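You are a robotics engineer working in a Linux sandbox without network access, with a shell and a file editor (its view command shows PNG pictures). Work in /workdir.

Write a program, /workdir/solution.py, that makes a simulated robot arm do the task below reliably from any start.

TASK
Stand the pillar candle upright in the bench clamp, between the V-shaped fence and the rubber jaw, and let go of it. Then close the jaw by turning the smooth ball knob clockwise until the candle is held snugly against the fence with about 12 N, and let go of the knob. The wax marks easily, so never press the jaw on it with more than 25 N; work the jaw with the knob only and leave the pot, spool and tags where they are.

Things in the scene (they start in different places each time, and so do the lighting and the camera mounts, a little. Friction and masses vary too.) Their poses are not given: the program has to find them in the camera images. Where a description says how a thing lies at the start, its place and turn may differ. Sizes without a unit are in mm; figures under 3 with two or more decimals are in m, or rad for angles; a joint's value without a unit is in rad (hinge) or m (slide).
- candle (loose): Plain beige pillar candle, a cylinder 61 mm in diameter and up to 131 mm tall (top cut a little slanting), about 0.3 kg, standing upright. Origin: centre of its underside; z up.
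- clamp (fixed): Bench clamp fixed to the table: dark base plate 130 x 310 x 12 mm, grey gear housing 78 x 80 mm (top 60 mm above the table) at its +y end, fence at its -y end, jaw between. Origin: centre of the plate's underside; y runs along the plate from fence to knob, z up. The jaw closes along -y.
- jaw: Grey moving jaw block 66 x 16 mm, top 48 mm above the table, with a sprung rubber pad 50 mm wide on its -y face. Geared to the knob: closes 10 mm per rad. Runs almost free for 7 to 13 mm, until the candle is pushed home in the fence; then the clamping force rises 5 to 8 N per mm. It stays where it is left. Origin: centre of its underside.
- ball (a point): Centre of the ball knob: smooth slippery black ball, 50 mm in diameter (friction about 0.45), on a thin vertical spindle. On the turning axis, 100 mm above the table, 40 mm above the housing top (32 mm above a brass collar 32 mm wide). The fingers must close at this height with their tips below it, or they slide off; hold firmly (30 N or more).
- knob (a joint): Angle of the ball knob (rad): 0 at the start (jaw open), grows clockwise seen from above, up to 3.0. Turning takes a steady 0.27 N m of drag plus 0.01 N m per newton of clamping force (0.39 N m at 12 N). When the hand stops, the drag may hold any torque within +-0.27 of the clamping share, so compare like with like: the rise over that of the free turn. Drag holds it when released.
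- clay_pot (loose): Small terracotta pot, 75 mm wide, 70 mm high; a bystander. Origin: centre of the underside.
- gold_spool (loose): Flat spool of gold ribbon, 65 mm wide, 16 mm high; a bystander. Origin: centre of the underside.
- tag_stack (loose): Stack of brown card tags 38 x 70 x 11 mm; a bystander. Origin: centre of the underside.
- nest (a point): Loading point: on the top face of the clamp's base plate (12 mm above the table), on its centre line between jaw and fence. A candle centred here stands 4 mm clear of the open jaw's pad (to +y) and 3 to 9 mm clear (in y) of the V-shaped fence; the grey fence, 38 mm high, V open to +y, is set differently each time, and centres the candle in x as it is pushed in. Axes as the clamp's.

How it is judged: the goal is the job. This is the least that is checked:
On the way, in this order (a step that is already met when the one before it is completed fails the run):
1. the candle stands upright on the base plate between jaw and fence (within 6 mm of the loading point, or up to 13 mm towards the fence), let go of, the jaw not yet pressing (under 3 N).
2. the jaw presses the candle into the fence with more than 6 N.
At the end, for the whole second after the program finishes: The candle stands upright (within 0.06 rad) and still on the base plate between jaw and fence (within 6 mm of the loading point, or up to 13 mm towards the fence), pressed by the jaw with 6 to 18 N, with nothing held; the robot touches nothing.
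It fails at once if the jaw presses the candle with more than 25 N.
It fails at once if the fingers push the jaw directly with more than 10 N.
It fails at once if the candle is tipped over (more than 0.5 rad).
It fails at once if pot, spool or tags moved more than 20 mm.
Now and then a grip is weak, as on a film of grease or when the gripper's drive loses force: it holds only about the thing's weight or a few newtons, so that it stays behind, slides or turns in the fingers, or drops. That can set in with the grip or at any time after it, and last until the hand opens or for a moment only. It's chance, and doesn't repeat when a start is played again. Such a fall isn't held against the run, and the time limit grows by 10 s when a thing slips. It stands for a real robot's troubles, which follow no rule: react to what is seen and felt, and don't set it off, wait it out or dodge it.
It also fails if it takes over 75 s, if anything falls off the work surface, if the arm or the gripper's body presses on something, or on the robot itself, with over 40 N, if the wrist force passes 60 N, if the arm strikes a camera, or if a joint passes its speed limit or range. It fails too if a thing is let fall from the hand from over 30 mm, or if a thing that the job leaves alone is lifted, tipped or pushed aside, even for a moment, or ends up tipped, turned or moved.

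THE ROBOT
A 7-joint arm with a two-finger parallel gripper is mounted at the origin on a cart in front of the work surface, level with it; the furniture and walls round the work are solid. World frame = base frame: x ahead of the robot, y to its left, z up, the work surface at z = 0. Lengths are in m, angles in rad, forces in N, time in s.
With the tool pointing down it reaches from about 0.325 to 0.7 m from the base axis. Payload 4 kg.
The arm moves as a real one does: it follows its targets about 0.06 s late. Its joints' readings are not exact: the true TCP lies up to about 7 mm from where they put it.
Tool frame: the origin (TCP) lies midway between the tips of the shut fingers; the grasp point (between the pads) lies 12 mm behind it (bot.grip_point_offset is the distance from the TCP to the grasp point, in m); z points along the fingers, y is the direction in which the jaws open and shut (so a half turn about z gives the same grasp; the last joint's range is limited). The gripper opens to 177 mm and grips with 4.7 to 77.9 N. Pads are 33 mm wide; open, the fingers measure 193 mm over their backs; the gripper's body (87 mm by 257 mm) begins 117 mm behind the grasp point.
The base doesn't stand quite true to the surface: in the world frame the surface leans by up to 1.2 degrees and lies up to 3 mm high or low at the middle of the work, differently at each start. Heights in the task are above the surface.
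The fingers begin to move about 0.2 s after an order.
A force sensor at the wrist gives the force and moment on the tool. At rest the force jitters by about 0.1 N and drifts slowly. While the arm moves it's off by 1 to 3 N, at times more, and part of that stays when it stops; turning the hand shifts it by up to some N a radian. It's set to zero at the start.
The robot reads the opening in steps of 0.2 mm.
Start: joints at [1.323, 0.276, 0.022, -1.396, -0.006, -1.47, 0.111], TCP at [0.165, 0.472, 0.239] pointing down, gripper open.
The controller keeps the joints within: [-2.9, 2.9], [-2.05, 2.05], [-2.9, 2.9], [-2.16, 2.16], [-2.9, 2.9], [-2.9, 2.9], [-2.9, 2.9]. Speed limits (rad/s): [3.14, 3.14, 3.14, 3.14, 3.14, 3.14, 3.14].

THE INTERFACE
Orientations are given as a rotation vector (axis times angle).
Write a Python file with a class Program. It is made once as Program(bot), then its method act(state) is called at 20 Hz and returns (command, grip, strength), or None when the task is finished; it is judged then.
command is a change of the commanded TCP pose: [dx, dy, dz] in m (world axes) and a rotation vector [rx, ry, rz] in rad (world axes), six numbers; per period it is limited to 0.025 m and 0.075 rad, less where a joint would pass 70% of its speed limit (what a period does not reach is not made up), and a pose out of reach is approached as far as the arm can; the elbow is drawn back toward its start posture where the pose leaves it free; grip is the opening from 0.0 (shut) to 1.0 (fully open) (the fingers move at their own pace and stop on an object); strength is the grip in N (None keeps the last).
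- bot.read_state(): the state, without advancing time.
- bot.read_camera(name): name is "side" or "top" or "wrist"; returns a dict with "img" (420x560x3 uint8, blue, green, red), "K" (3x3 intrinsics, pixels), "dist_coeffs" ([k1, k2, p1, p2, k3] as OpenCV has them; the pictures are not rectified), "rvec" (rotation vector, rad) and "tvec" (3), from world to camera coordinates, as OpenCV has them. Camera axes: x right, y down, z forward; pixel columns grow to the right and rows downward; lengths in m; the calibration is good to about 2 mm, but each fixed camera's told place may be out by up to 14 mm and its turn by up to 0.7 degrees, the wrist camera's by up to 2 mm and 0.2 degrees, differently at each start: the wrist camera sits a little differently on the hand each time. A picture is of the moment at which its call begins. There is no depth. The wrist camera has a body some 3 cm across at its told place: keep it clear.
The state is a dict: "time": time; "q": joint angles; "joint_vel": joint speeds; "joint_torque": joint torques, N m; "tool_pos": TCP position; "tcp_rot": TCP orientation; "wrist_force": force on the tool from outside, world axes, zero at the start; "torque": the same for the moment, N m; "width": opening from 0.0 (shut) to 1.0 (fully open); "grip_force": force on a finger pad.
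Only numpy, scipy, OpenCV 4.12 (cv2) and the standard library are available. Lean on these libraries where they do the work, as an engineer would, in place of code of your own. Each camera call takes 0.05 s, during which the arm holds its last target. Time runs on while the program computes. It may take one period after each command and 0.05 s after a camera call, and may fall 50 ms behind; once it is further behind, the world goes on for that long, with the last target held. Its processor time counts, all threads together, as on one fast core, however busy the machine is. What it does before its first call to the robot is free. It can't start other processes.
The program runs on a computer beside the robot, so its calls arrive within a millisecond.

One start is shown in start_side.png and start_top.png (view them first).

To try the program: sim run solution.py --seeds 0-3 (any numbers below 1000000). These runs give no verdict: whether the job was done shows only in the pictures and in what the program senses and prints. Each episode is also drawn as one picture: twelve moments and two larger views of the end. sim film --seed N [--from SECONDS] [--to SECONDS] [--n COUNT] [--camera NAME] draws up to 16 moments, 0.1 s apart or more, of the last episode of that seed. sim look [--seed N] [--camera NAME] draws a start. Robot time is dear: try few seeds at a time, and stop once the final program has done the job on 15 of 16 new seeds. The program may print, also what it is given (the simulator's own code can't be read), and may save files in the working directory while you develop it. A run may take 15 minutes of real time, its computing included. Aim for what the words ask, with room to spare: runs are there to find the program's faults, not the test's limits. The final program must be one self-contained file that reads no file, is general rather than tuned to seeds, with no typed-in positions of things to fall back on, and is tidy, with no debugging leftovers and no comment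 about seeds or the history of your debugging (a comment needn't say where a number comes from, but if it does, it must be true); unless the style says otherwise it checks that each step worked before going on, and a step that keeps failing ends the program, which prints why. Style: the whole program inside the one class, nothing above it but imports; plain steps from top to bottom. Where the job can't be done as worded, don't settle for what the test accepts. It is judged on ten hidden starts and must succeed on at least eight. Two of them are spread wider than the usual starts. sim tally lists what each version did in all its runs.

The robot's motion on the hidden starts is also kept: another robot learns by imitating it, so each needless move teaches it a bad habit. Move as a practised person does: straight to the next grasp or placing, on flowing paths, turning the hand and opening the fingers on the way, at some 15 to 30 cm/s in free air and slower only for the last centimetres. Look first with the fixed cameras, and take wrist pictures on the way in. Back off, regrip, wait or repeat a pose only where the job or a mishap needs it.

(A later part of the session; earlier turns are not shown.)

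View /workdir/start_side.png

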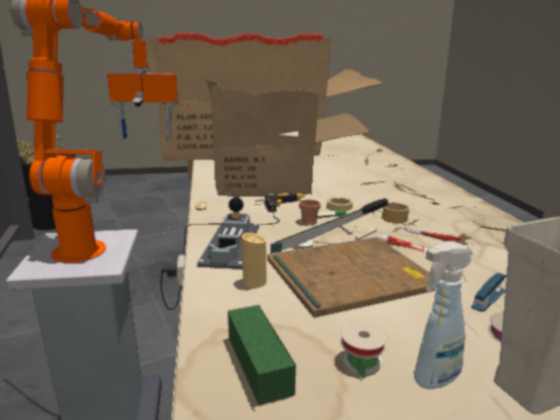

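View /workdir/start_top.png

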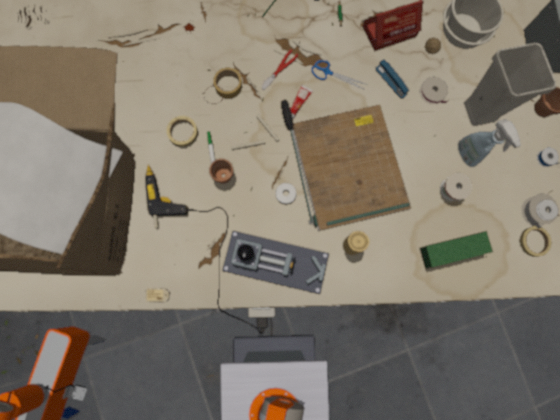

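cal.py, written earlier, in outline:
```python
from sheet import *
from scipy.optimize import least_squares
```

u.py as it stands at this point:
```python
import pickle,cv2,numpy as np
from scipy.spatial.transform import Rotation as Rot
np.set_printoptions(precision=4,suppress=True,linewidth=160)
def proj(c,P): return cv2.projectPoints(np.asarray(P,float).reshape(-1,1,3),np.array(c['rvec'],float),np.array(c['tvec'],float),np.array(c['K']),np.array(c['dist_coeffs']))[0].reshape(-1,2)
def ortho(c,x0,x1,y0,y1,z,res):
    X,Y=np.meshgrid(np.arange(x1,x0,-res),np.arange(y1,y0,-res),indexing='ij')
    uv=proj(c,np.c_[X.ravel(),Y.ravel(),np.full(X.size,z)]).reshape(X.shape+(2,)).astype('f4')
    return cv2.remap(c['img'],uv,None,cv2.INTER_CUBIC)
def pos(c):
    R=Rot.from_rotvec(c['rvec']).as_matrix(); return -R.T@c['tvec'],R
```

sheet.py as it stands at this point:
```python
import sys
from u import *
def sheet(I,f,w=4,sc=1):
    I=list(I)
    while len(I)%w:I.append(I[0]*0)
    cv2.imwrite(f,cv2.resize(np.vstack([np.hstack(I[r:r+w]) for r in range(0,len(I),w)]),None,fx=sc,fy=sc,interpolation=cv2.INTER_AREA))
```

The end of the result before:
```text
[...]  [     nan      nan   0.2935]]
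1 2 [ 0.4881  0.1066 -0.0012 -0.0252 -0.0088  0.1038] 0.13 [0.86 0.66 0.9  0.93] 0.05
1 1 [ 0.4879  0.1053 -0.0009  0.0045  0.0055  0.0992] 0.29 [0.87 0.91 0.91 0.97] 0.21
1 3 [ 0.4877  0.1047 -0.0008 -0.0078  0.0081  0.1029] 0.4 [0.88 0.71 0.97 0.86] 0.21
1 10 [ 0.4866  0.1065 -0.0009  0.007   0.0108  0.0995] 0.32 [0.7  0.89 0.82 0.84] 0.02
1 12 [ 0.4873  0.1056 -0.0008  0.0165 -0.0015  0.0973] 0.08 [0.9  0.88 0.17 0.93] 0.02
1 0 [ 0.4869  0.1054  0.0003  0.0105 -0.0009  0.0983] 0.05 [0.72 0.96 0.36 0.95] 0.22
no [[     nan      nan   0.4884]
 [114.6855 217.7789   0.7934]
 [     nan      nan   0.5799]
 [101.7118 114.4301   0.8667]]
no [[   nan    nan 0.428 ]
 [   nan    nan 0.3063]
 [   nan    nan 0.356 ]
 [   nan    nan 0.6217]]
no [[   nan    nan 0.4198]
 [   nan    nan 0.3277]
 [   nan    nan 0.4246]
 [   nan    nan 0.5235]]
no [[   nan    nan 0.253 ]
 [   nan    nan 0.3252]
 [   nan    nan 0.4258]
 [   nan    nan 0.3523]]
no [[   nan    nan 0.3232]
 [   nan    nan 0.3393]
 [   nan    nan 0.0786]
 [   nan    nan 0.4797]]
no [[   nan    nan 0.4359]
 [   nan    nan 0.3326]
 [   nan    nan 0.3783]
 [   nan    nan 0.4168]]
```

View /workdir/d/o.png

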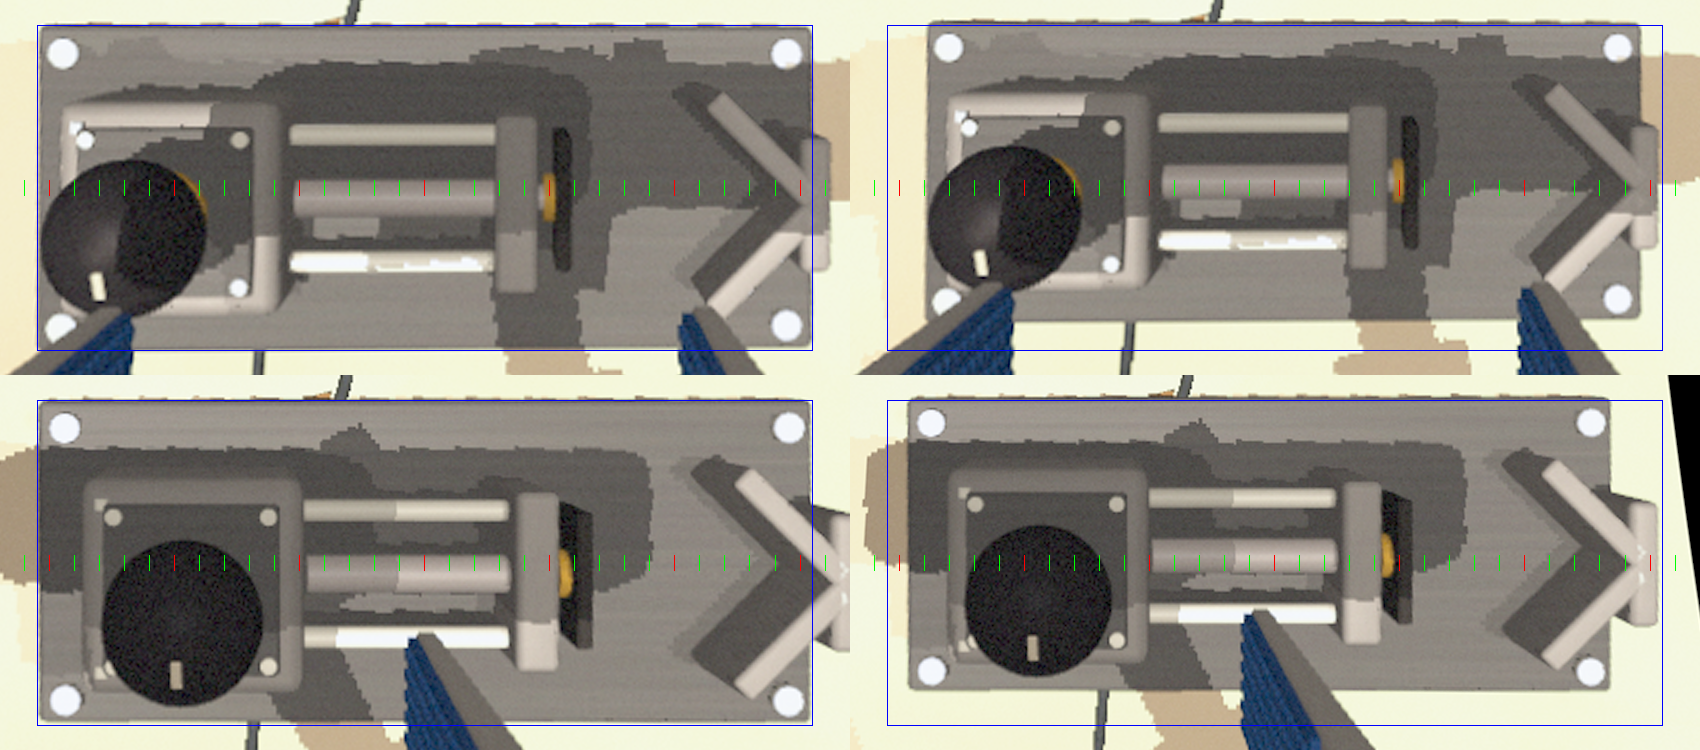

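```bash
cd /workdir; cat > cal2.py <<'E'
from cal import *
init={0:[0.497,0.0248,0.0012,0,0,-0.283],1:[0.4875,0.106,-0.001,0,0,.1],2:[0.443,-0.05,0,0,0,-.28]}
def model(m):
    return np.array([[x*m[0],y*.145,.014] for x in(-1,1) for y in(-1,1)]+[[x*m[1],m[2]+y*m[3],m[4]] for x in(-1,1) for y in(-1,1)])
def ballfit(c,X):
    p,R=pos(c);g=np.log(cv2.GaussianBlur(cv2.cvtColor(c['img'],6).astype('f4'),(0,0),.8)+8)
    from scipy.ndimage import map_coordinates
    for it in range(3):
        d=(X-p);L=np.linalg.norm(d);d/=L;e1=np.cross(d,[1,0,0]);e1/=np.linalg.norm(e1);e2=np.cross(d,e1)
        A=np.linspace(0,6.28,60);U=np.outer(np.cos(A),e1)+np.outer(np.sin(A),e2);rr=np.arange(.02,.03,.0002)
        uv=proj(c,X+U[:,None]*rr[None,:,None]);G=map_coordinates(g,uv.T[::-1],order=1).reshape(60,-1)
        D=np.diff(G,axis=1);r=rr[D.argmax(1)]+.0001
        s=least_squares(lambda x:x[0]*np.cos(A)+x[1]*np.sin(A)+x[2]-r,[0,0,.025],loss='cauchy',f_scale=.0003).x
        X=X+s[0]*e1+s[1]*e2
    return proj(c,X)[0],s[2]
for e in range(3):
    log,pics,top,side,_=pickle.load(open('d/e%d.pk'%e,'rb'))
    x=np.array(init[e]);m0=np.array([.055,.03,.1,.03,.062])
    ids=[2,7,8,10,11,12]
    W=lambda x,S:Rot.from_rotvec(x[3:6]).apply(S)+x[:3]
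    for it in range(2):
        B=[np.r_[blobs(pics[i][1],W(x,model(m0))[:4],.006,12 if it==0 else 5),blobs(pics[i][1],W(x,model(m0))[4:],.0036,8 if it==0 else 4)] for i in ids]
        BB=[ballfit(pics[i][1],W(x,[0,.1,.1])) for i in ids]
        def f(z):
            o=[]
            for k,i in enumerate(ids):
                xx=z[:6].copy();xx[:3]+=z[13+3*k:16+3*k]
                o.append(np.nan_to_num(proj(pics[i][1],W(xx,model(z[6:11])))-B[k][:,:2]).ravel()*np.repeat(B[k][:,2]>.8,2))
                if i not in(7,8):o.append(proj(pics[i][1],W(xx,[0,z[11],z[12]]))[0]-BB[k][0])
            return np.r_[np.concatenate(o),z[13:]*300]
        r=least_squares(f,np.r_[x,m0,.1,.1,np.zeros(18)],loss='soft_l1',f_scale=.3);x=r.x[:6];m0=r.x[6:11]
    print(x,m0,r.x[11:13],np.sqrt(np.mean(r.fun**2)),[round(b[1],4) for b in BB]);print(r.x[13:].reshape(-1,3)*1000)
    np.save('d/x%d.npy'%e,x)
import matplotlib; matplotlib.use('Agg'); import matplotlib.pyplot as plt
E
python3 cal2.py; python3 -c "
from u import *
log,pics,*_=pickle.load(open('d/e0.pk','rb'))
for a,b in zip(log[:130],log[1:130]): print('%.2f'%b['time'],((b['tool_pos']-a['tool_pos'])/(b['time']-a['time'])).round(3),b['wrist_force'].round(1),b['torque'].round(3))
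for b in log[-125::4]: print('%.2f'%b['time'],b['q'][6].round(2),b['tool_pos'],b['wrist_force'].round(1),b['torque'].round(3))
"
```

```text
[ 0.4957  0.0246 -0.0028  0.0175 -0.0393 -0.282 ] [0.0551 0.054  0.0762 0.2152 0.1415] [0.1007 0.0963] 0.83813470517281 [np.float64(0.0249), np.float64(0.0249), np.float64(0.0201), np.float64(0.0251), np.float64(0.0248), np.float64(0.0259)]
[[ 0.5711 -0.4546 -0.6815]
 [ 0.3006  0.6793 -0.0766]
 [-0.8789  0.4158  0.3109]
 [-0.3685  0.5825  0.1251]
 [-0.3698 -1.7226 -0.8184]
 [ 0.6918 -0.173   1.6265]]
[ 0.4865  0.1062 -0.0047 -0.0034 -0.0278  0.1031] [ 0.0552  0.039  -0.2004 -0.2615  0.1849] [0.0969 0.0896] 0.6985915189875742 [np.float64(0.0251), np.float64(0.024), np.float64(0.0201), np.float64(0.0239), np.float64(0.026), np.float64(0.0253)]
[[ 0.6349 -0.4637 -1.4484]
 [ 0.1482  0.4353 -0.0127]
 [-0.0961  0.3346  0.7697]
 [-0.8437  0.616  -0.2832]
 [-0.4463 -1.6067 -0.0525]
 [ 0.5259  0.0288  0.6594]]
[ 0.4419 -0.0427 -0.0092 -0.0075 -0.0095 -0.2772] [ 0.0549 -0.036   0.0687  0.0224  0.0046] [0.0907 0.1007] 1.407007663450935 [np.float64(0.025), np.float64(0.0201), np.float64(0.0201), np.float64(0.025), np.float64(0.0249), np.float64(0.025)]
[[ 0.4002 -0.3014 -0.0695]
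 [ 0.1659  0.1485  0.0215]
 [-0.0095  0.1914  0.4504]
 [-0.5042  0.0171  0.033 ]
 [-0.3024 -1.5732 -0.426 ]
 [ 0.219   1.2485 -0.0039]]
0.51 [ 0. -0. -0.] [-0.3 -0.3 -0.7] [-0.018  0.004  0.001]
0.56 [ 0.001 -0.     0.   ] [-1.2  0.3 -0.8] [0.027 0.073 0.004]
0.61 [ 0.022 -0.025  0.004] [-1.6  1.  -0.6] [0.076 0.074 0.008]
0.66 [ 0.052 -0.059  0.01 ] [-1.1  1.2 -0.4] [ 0.057  0.051 -0.002]
0.71 [ 0.071 -0.076  0.012] [-1.9  0.2  0.1] [ 0.056  0.021 -0.006]
0.76 [ 0.076 -0.092  0.011] [-2.9 -1.   0.7] [0.05  0.044 0.005]
0.81 [ 0.086 -0.109  0.009] [-2.   0.1 -0.9] [0.036 0.033 0.   ]
0.86 [ 0.098 -0.125  0.008] [ 0.5 -1.5 -0.7] [ 0.033  0.025 -0.002]
0.91 [ 0.108 -0.141  0.006] [-0.7 -0.4 -2. ] [0.03  0.039 0.006]
0.96 [ 0.118 -0.155  0.005] [-1.8 -0.8 -1.1] [ 0.038  0.025 -0.007]
1.01 [ 0.129 -0.169  0.004] [ 0.8  1.1 -1.2] [0.024 0.026 0.   ]
1.06 [ 0.137 -0.182  0.003] [-0.5  1.8 -0.4] [ 0.021  0.022 -0.002]
1.11 [ 0.145 -0.193  0.002] [ 0.   1.2 -0.8] [ 0.024  0.021 -0.005]
1.16 [ 0.154 -0.204  0.002] [ 0.6  0.9 -0.5] [0.021 0.03  0.003]
1.21 [ 0.161 -0.215  0.001] [ 1.5  2.4 -1.2] [0.005 0.019 0.005]
1.26 [ 0.168 -0.224  0.   ] [-1.2  0.5 -0.7] [ 0.01   0.015 -0.005]
1.31 [ 0.175 -0.233  0.001] [-3.2  1.1 -1.8] [ 0.023  0.02  -0.006]
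1.36 [ 0.18 -0.24  0.  ] [-0.1  3.8 -2.4] [ 0.005  0.022 -0.   ]
1.41 [ 0.185 -0.247  0.001] [-0.7  2.  -1.7] [ 0.004  0.015 -0.005]
1.46 [ 0.189 -0.253  0.   ] [ 0.1 -0.4 -1.7] [-0.011  0.001 -0.001]
1.51 [ 0.193 -0.259  0.   ] [ 1.5  0.8 -1.4] [-0.013 -0.003 -0.005]
1.56 [ 0.196 -0.263  0.   ] [-1.5  1.3  0.2] [-0.002  0.016 -0.   ]
1.61 [ 0.199 -0.266  0.   ] [0.1 2.7 1.1] [-0.03  -0.005 -0.002]
1.66 [ 0.201 -0.269  0.001] [ 0.9 -0.2  0.9] [-0.01   0.021 -0.006]
1.71 [ 0.2   -0.271  0.003] [ 1.8  1.1 -1.3] [ 0.01  -0.033 -0.003]
1.76 [ 0.193 -0.283  0.005] [-0.2  1.2 -1.3] [-0.008 -0.021 -0.004]
1.81 [ 0.183 -0.29  -0.013] [-0.7  0.8 -2.5] [-0.046 -0.002 -0.007]
1.86 [ 0.192 -0.275 -0.003] [ 2.1 -2.2 -1.1] [-0.036  0.005 -0.006]
1.91 [ 0.202 -0.265  0.001] [ 1.3 -1.  -0.1] [-0.032 -0.012 -0.006]
1.96 [ 0.202 -0.262  0.   ] [ 2.2 -2.3 -0.8] [-0.035 -0.011 -0.008]
2.06 [ 0.125 -0.225  0.006] [-4.9 -5.5  2.7] [-0.602  0.547  0.008]
2.11 [ 0.121 -0.023 -0.011] [-3.4  7.8  0. ] [ 0.718  0.364 -0.001]
2.16 [ 0.206 -0.23  -0.005] [-1.1 -0.  -2.1] [-0.038 -0.033 -0.014]
2.21 [ 0.197 -0.28   0.005] [-2.4 -1.3 -0.1] [-0.066 -0.016  0.002]
2.26 [ 0.19  -0.258 -0.001] [1.7 0.4 1.2] [-0.063 -0.029  0.002]
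2.31 [ 0.18  -0.247  0.   ] [0.6 0.6 1.8] [-0.121 -0.079 -0.014]
2.36 [ 0.166 -0.224  0.   ] [-0.5 -0.1 -1. ] [-0.07  -0.015  0.006]
2.41 [ 0.16  -0.212 -0.   ] [ 1.9 -0.7 -1. ] [-0.07  -0.03  -0.004]
2.46 [ 0.152 -0.204 -0.   ] [ 0.  -0.5 -1.5] [-0.066 -0.035 -0.007]
2.51 [ 0.144 -0.193  0.   ] [-0.9 -2.2 -2. ] [-0.082 -0.042 -0.004]
2.61 [ 0.062 -0.123  0.003] [-2.2 -0.8  0.1] [-0.094  0.247 -0.005]
2.66 [ 0.096 -0.043 -0.   ] [-0.   4.3 -0.5] [ 0.436  0.055 -0.007]
2.71 [ 0.151 -0.178  0.   ] [ 1.4  0.6 -1.9] [-0.068 -0.147 -0.018]
2.76 [ 0.104 -0.173  0.003] [ 2.3  1.4 -2.2] [-0.071 -0.048 -0.014]
2.81 [ 0.091 -0.152 -0.001] [ 1.1 -2.4 -1.3] [-0.221 -0.034 -0.013]
2.86 [ 0.079 -0.1   -0.   ] [ 0.8 -1.5 -0.1] [-0.064 -0.051 -0.009]
2.91 [ 0.066 -0.088 -0.001] [ 1.5 -1.8 -1. ] [-0.106 -0.064 -0.015]
2.96 [ 0.053 -0.066  0.001] [ 0.5 -1.3  0.2] [-0.128 -0.052 -0.009]
3.01 [ 0.041 -0.035 -0.002] [-0.3 -2.3 -0.5] [-0.115 -0.048 -0.003]
3.06 [ 0.026 -0.01  -0.003] [ 1.6 -0.8 -0.3] [-0.071 -0.08  -0.012]
3.11 [ 0.011 -0.001 -0.002] [ 1.1 -0.3 -0.5] [-0.074 -0.026 -0.002]
3.16 [ 0.006  0.005 -0.011] [ 0.2 -1.  -1.4] [-0.08  -0.013 -0.01 ]
3.21 [ 0.009  0.011 -0.007] [ 0.3 -1.2 -0.5] [-0.058 -0.015 -0.006]
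3.26 [ 0.007  0.014 -0.004] [ 0.8 -0.6 -0.7] [-0.055 -0.02  -0.01 ]
3.31 [0.008 0.019 0.006] [ 0.8 -1.3 -0.9] [-0.062 -0.015  0.003]
3.36 [0.007 0.016 0.009] [ 0.7 -0.2 -0.4] [ 0.043 -0.061 -0.004]
3.46 [-0.004 -0.012  0.003] [ 0.2 -0.2 -0.2] [-0.027 -0.006  0.003]
3.51 [-0.007 -0.017 -0.002] [ 0.6  0.6 -1. ] [ 0.036 -0.014 -0.005]
3.56 [-0.006 -0.044 -0.002] [ 0.9 -0.9 -1.1] [ 0.029 -0.015 -0.012]
3.61 [-0.007 -0.076 -0.002] [ 0.3  0.5 -2.4] [ 0.011 -0.014 -0.01 ]
3.66 [-0.005 -0.103 -0.003] [-0.6 -0.4 -1.3] [ 0.014 -0.002 -0.005]
3.71 [ 0.002 -0.125 -0.004] [ 0.4 -1.2 -0.4] [ 0.016 -0.024 -0.012]
3.76 [ 0.001 -0.147 -0.005] [ 1.2 -0.4  0.5] [ 0.009 -0.02  -0.009]
3.81 [ 0.001 -0.166 -0.005] [ 1.2 -0.5 -1.1] [-0.008 -0.014 -0.004]
3.86 [ 0.001 -0.183 -0.005] [ 1.   0.1 -1. ] [-0.002 -0.027 -0.001]
3.91 [-0.003 -0.202 -0.001] [ 1.8  0.1 -1.3] [-0.003 -0.035 -0.011]
4.01 [-0.026 -0.193  0.008] [ 0.1 -0.5  1.1] [-0.099 -0.026 -0.01 ]
4.06 [ 0.012 -0.081 -0.026] [ 0.6 -3.6  0.7] [-0.453  0.02   0.005]
4.11 [ 0.02  -0.194 -0.02 ] [ 3.4 -0.2 -0.4] [ 0.045 -0.231 -0.006]
4.16 [-0.006 -0.28  -0.004] [ 0.7 -4.3 -1.3] [-0.072 -0.    -0.009]
4.21 [ 0.001 -0.276 -0.008] [ 2.1 -0.9  0.4] [-0.012 -0.018 -0.013]
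4.26 [ 0.007 -0.285 -0.009] [ 0.7 -2.   1. ] [-0.034 -0.012 -0.012]
4.31 [ 0.01 -0.29 -0.01] [ 0.6 -0.3 -1. ] [-0.042 -0.03  -0.005]
4.36 [ 0.002 -0.29  -0.01 ] [-0.  -0.6 -1.7] [-0.032 -0.006 -0.005]
4.41 [ 0.001 -0.295 -0.011] [-1.4  1.4 -0.1] [-0.036 -0.004 -0.01 ]
4.46 [ 0.001 -0.298 -0.011] [ 1.9  0.7 -1.9] [-0.025 -0.028 -0.012]
4.51 [ 0.001 -0.299 -0.011] [ 1.1 -0.3 -1.4] [-0.038 -0.007 -0.004]
4.56 [ 0.001 -0.3   -0.011] [ 1.5  1.5 -2. ] [-0.04  -0.016 -0.017]
4.61 [ 0.001 -0.298 -0.011] [ 1.1  0.1 -0.3] [-0.039  0.001 -0.005]
4.66 [ 0.001 -0.295 -0.011] [ 1.4 -2.  -1.1] [-0.047 -0.008 -0.01 ]
4.71 [ 0.001 -0.29  -0.011] [-0.3 -2.4  0.3] [-0.058 -0.021 -0.011]
4.76 [ 0.002 -0.282 -0.011] [-0.2 -2.1  0.2] [-0.073 -0.031 -0.007]
4.81 [ 0.003 -0.272 -0.011] [ 0.1 -2.5 -1. ] [-0.075 -0.018 -0.012]
4.86 [ 0.005 -0.261 -0.011] [ 1.4 -2.2 -0.8] [-0.081 -0.012 -0.005]
4.91 [ 0.004 -0.252 -0.011] [ 1.9 -1.4 -0. ] [-0.07  -0.029 -0.001]
4.96 [ 0.001 -0.246 -0.01 ] [ 0.7 -1.   0.3] [-0.081 -0.    -0.009]
5.06 [-0.052 -0.181 -0.004] [-8.  -0.2  1.1] [ 0.086  0.868 -0.024]
5.11 [ 0.085 -0.087  0.005] [-1.8 -2.  -1.3] [-0.23   0.067 -0.002]
5.16 [ 0.063 -0.157 -0.02 ] [-0.  -0.9 -3.9] [ 0.079 -0.191  0.006]
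5.21 [-0.014 -0.204 -0.009] [ 0.8 -2.6 -1.4] [-0.079 -0.007 -0.006]
5.26 [-0.016 -0.188 -0.006] [ 1.1 -2.3  0.1] [-0.089 -0.048 -0.013]
5.31 [-0.022 -0.172 -0.006] [ 0.4 -3.9 -2.1] [-0.246  0.054 -0.013]
5.36 [ 0.001 -0.119 -0.003] [ 0.4 -1.   0.1] [-0.112 -0.021 -0.008]
5.41 [ 0.009 -0.09  -0.006] [-0.1 -0.3 -1.7] [-0.114 -0.039 -0.009]
5.46 [ 0.004 -0.068 -0.005] [-0.1 -1.6 -0.3] [-0.123 -0.024 -0.006]
5.51 [ 0.003 -0.042 -0.004] [ 0.3 -2.  -0.4] [-0.134 -0.031 -0.019]
5.56 [ 0.004 -0.013 -0.003] [ 0.6 -1.  -0.3] [-0.097 -0.024 -0.002]
5.61 [ 0.008  0.004 -0.003] [ 0.3 -0.3  0. ] [-0.054 -0.005 -0.004]
5.66 [ 0.011  0.007 -0.007] [ 0.6 -0.5 -0.7] [-0.062 -0.017 -0.003]
5.71 [ 0.014  0.008 -0.002] [ 0.8 -1.5  0. ] [-0.075 -0.027 -0.009]
5.76 [ 0.016  0.013 -0.006] [ 0.5 -1.1 -0.5] [-0.044 -0.02  -0.007]
5.81 [ 0.018  0.014 -0.004] [ 1.3  0.5 -0.3] [ 0.04  -0.09  -0.003]
5.91 [-0.009 -0.009 -0.004] [ 0.8 -1.1 -0.2] [-0.072 -0.028 -0.005]
5.96 [-0.016  0.    -0.006] [ 0.8 -0.6  0. ] [-0.052 -0.019 -0.008]
6.01 [-0.013 -0.001 -0.017] [0.5 0.  0.2] [-0.036 -0.01  -0.007]
6.06 [-0.005 -0.005 -0.031] [ 0.8 -0.4 -0.2] [-0.042 -0.024 -0.005]
6.11 [-0.001 -0.005 -0.044] [ 0.6 -0.3 -0.1] [-0.05  -0.019 -0.005]
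6.16 [-0.001 -0.003 -0.056] [-0.2 -0.5  0.2] [-0.046 -0.023 -0.005]
6.21 [-0.001 -0.003 -0.065] [-0.2 -1.4  0.1] [-0.062 -0.028 -0.015]
6.26 [-0.    -0.002 -0.071] [-0.7 -1.4 -0. ] [-0.042 -0.019 -0.008]
6.31 [-0.    -0.001 -0.077] [-0.7 -1.4 -0.4] [-0.039 -0.018 -0.011]
6.36 [ 0.    -0.001 -0.08 ] [ 0.3 -1.  -0.3] [-0.055 -0.022 -0.016]
6.41 [-0.    -0.001 -0.082] [ 0.1 -0.8 -0.6] [-0.062 -0.026 -0.008]
6.46 [-0.    -0.    -0.081] [ 0.2 -0.8 -1. ] [-0.047 -0.017 -0.007]
6.51 [ 0.001 -0.    -0.076] [-1.4 -1.2 -0.9] [-0.051 -0.01  -0.009]
6.56 [ 0.    -0.    -0.073] [-1.3 -2.  -0.8] [-0.048 -0.017 -0.004]
6.61 [ 0.    -0.    -0.068] [-0.  -0.8 -0.7] [-0.052 -0.016 -0.008]
6.66 [ 0.001  0.    -0.061] [ 1.8 -0.4 -0.6] [-0.038 -0.019 -0.009]
6.71 [ 0.    -0.001 -0.053] [ 1.5 -0.4 -0. ] [-0.035 -0.016 -0.003]
6.76 [ 0.     0.    -0.045] [ 0.  -0.8 -0.4] [-0.044 -0.012 -0.005]
6.81 [ 0.    -0.    -0.035] [ 0.4 -1.1 -0.9] [-0.045 -0.008 -0.006]
6.86 [-0.     0.    -0.025] [ 0.5 -0.6 -0.4] [-0.032 -0.015 -0.013]
6.91 [ 0.    -0.    -0.013] [-0.  -0.1 -0.1] [-0.029 -0.015 -0.006]
6.96 [ 0.    -0.001 -0.007] [ 0.1 -0.6 -0.2] [-0.04  -0.012 -0.011]
7.01 [ 0.    -0.    -0.006] [ 0.2 -0.7 -0.3] [-0.053 -0.019 -0.009]
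7.06 [-0.001 -0.    -0.007] [ 0.2 -0.6 -0.3] [-0.05  -0.015 -0.003]
7.11 [ 0.     0.001 -0.006] [ 0.1 -0.2 -0.3] [-0.049 -0.016 -0.012]
7.16 [-0.001  0.001 -0.007] [ 0.5 -0.   0.3] [-0.04  -0.018 -0.003]
7.26 [-0.001  0.    -0.003] [ 0.4 -0.5 -0.7] [-0.066 -0.03  -0.01 ]
13.36 0.65 [0.533  0.1097 0.1693] [ 1.7 -0.3 -0.8] [ 0.018 -0.044 -0.008]
13.56 0.66 [0.5353 0.1165 0.1687] [ 0.1 -0.5 -0.5] [-0.034 -0.015 -0.013]
13.76 0.66 [0.5356 0.115  0.1687] [ 0.7 -0.7 -0.6] [-0.058 -0.016 -0.014]
14.01 0.62 [0.5358 0.1144 0.1687] [ 0.2 -0.8  0.2] [-0.057 -0.013 -0.012]
14.21 0.5 [0.5367 0.1159 0.1683] [ 1.2 -0.3 -0. ] [-0.028 -0.036 -0.007]
14.41 0.32 [0.5366 0.1159 0.1674] [ 1.6 -1.1 -0.6] [-0.033 -0.033 -0.011]
14.61 0.13 [0.5365 0.1158 0.1674] [ 0.7 -0.9  0.1] [-0.04  -0.033 -0.008]
14.81 -0.03 [0.5365 0.1158 0.1673] [0.6 0.5 0.7] [-0.028 -0.015 -0.002]
15.01 -0.12 [0.5365 0.1158 0.1674] [-0.1 -0.2 -0.7] [-0.004 -0.026  0.006]
15.21 -0.12 [0.536  0.1143 0.168 ] [ 0.1 -0.6 -0.1] [-0.037 -0.023 -0.007]
15.46 -0.12 [0.5354 0.1144 0.1684] [ 0.4  0.  -0.3] [-0.029 -0.012 -0.003]
15.66 -0.11 [0.5345 0.1144 0.1684] [ 1.6 -0.4 -1.1] [-0.02  -0.033 -0.007]
15.86 -0.07 [0.5347 0.1145 0.1696] [ 0.4  0.2 -0.6] [-0.02  -0.004 -0.005]
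16.06 -0.02 [0.5352 0.1148 0.1692] [ 1.  -0.5 -0.3] [-0.023 -0.016  0.001]
16.26 0.05 [0.5353 0.1148 0.1689] [ 0.5 -0.6 -0.6] [-0.03  -0.007  0.003]
16.46 0.13 [0.5353 0.1148 0.1689] [ 0.1 -0.8  0.1] [-0.041 -0.032 -0.006]
16.66 0.22 [0.5355 0.1149 0.1689] [ 0.1 -0.2 -0.2] [-0.03  -0.011  0.005]
16.86 0.32 [0.5356 0.1149 0.1689] [ 1.  -0.9 -0.1] [-0.025 -0.021 -0.006]
17.06 0.43 [0.5358 0.115  0.1689] [ 0.9 -1.3  0.1] [-0.033 -0.029 -0.007]
17.26 0.55 [0.5361 0.1151 0.1689] [ 0.3 -1.  -0.5] [-0.043 -0.019 -0.009]
17.46 0.66 [0.5365 0.1153 0.1689] [ 0.2 -0.8 -1.3] [-0.064 -0.005 -0.016]
17.66 0.78 [0.5367 0.1153 0.1689] [-0.4  0.3 -0.3] [-0.061  0.001 -0.013]
17.86 0.89 [0.5367 0.1153 0.1689] [ 0.7 -0.1 -0.9] [-0.05  -0.005 -0.009]
18.06 1.0 [0.5367 0.1153 0.1689] [-0.  -0.6 -0.4] [-0.047 -0.012 -0.009]
18.26 1.1 [0.5367 0.1153 0.1689] [-0.  -1.3 -0.7] [-0.063 -0.01  -0.009]
18.46 1.18 [0.5367 0.1153 0.1689] [ 0.1 -1.2 -0.2] [-0.058 -0.02  -0.019]
18.66 1.26 [0.5367 0.1153 0.1689] [ 0.4 -0.8 -1. ] [-0.055 -0.006 -0.007]
18.86 1.33 [0.5366 0.1153 0.1689] [ 0.4 -0.3 -0.6] [-0.067 -0.008 -0.009]
19.06 1.37 [0.5359 0.1151 0.1688] [ 0.3 -1.5 -0.4] [-0.063 -0.023 -0.015]
19.26 1.4 [0.5355 0.1156 0.1686] [-0.4 -0.9 -0.6] [-0.059 -0.011 -0.014]
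19.46 1.41 [0.5362 0.1156 0.1682] [-0.1 -1.  -0.6] [-0.066 -0.01  -0.011]
19.66 1.41 [0.5365 0.1153 0.1678] [ 0.1 -0.4 -0.3] [-0.043 -0.01  -0.006]
Traceback (most recent call last):
  File "/workdir/cal2.py", line 34, in <module>
    import matplotlib; matplotlib.use('Agg'); import matplotlib.pyplot as plt
    ^^^^^^^^^^^^^^^^^
ModuleNotFoundError: No module named 'matplotlib'
```

```bash
cd /workdir; sed -i '$d' cal2.py; sed -i 's/m0=np.array(\[.055,.03,.1,.03,.062\])/m0=np.array([.055,.026,.09,.027,.062])/; s/W(x,\[0,.1,.1\])/W(x,[0,.09,.1])/; s/m0,.1,.1,np/m0,.09,.1,np/; s/2:\[0.443,-0.05,0,0,0,-.28\]/2:[0.442,-0.043,-0.005,0,0,-.277]/; s/for it in range(2)/for it in range(3)/' cal2.py; python3 cal2.py; python3 -c "
from sheet import *
O=[]
for e,i in ((0,6),(1,6),(2,6),(2,3),(0,4),(1,4)):
  c=pickle.load(open('d/e%d.pk'%e,'rb'))[1][i][1]
  L=np.log(cv2.GaussianBlur(c['img'].astype('f4'),(0,0),.8)+4)
  y=(L[...,2]+L[...,1])/2-L[...,0];r=L[...,2]-L[...,1]
  O+=[c['img'],cv2.cvtColor((y*220).clip(0,255).astype('u1'),8),cv2.cvtColor((r*400+60).clip(0,255).astype('u1'),8)]
sheet(O[:12],'d/o.png',3)
"
```

View /workdir/d/o.png

```text
Traceback (most recent call last):
  File "/workdir/cal2.py", line 22, in <module>
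    B=[np.r_[blobs(pics[i][1],W(x,model(m0))[:4],.006,12 if it==0 else 5),blobs(pics[i][1],W(x,model(m0))[4:],.0036,8 if it==0 else 4)] for i in ids]
                                                                          ~~~~~^^^^^^^^^^^^^^^^^^^^^^^^^^^^^^^^^^^^^^^^^^^^^^^^^^^^^^^
  File "/workdir/cal.py", line 8, in blobs
    d=np.hypot(*np.mgrid[-n:n+1,-n:n+1]); t=np.clip(r+.5-d,0,1).astype('f4')
                ~~~~~~~~^^^^^^^^^^^^^^^
ValueError: negative dimensions are not allowed
```

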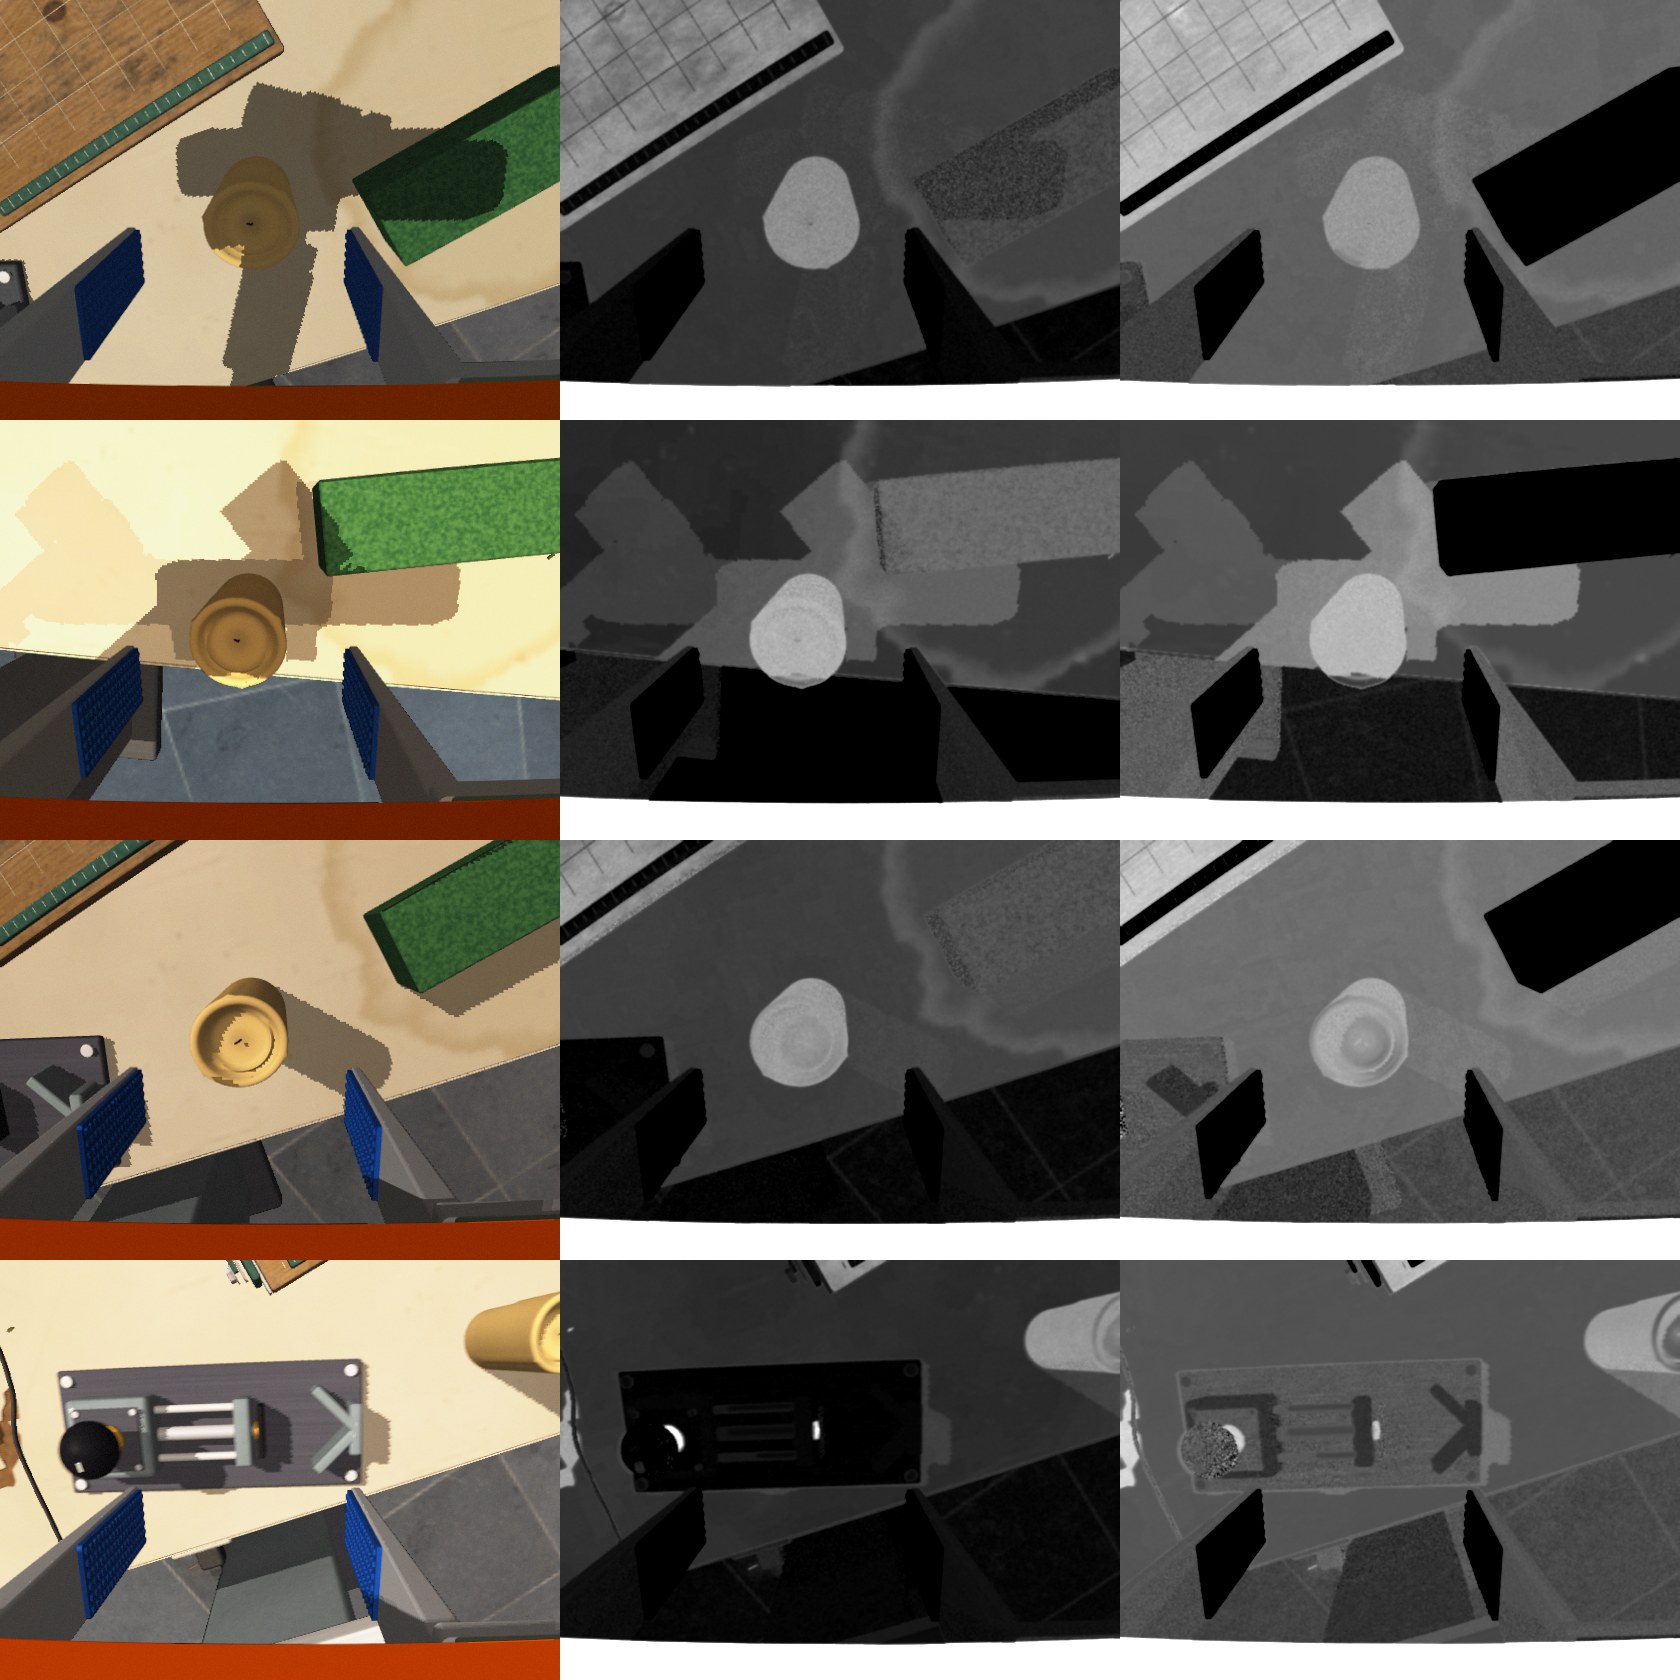

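```bash
cd /workdir; cat > t.py <<'E'
from cal import *
init={0:[0.497,0.0248,0.0012,0,0,-0.283],1:[0.4875,0.106,-0.001,0,0,.1],2:[0.442,-0.043,-0.005,0,0,-.277]}
S=np.array([[x*.055,y*.145,.014] for x in(-1,1) for y in(-1,1)])
W=lambda x,S:Rot.from_rotvec(x[3:6]).apply(S)+x[:3]
O=[]
for e in range(3):
  pics=pickle.load(open('d/e%d.pk'%e,'rb'))[1]
  for i in (2,10,12):
    c=pics[i][1];x=np.array(init[e]);B=blobs(c,W(x,S),.006,12);ok=B[:,2]>.7
    x=least_squares(lambda x:np.r_[(proj(c,W(x,S[ok]))-B[ok,:2]).ravel(),x[3:5]*100],x).x;print(x)
    X,Y=np.meshgrid(np.arange(.05,-.05,-.0002),np.arange(.14,.04,-.0002),indexing='ij')
    uv=proj(c,W(x,np.c_[X.ravel(),Y.ravel(),np.full(X.size,.062)])).reshape(X.shape+(2,)).astype('f4')
    o=cv2.remap(c['img'],uv,None,cv2.INTER_CUBIC); o=((o/255.)**.6*255).astype('u1')[:500,:500].copy()
    o[::50]=(0,255,0);o[:,::50]=(0,255,0);O.append(o)
sheet(O,'d/o.png',3)
E
python3 t.py
```

View /workdir/d/o.png

```text
[ 0.4964  0.0254 -0.0024  0.0016 -0.0019 -0.2786]
[ 0.4949  0.0249 -0.0035  0.0052 -0.0003 -0.2797]
[ 0.497   0.0257 -0.0028  0.0023  0.0009 -0.2779]
[ 0.4869  0.106  -0.0051  0.0005 -0.0004  0.1026]
[ 0.4859  0.1061 -0.0045 -0.0003  0.0003  0.1011]
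[ 0.4872  0.1063 -0.0044 -0.0006  0.0007  0.102 ]
[ 0.4422 -0.0432 -0.0099 -0.0009 -0.0013 -0.2778]
[ 0.4412 -0.0429 -0.0092 -0.0023 -0.0021 -0.2781]
[ 0.4421 -0.0413 -0.0094 -0.0018 -0.0005 -0.277 ]
```

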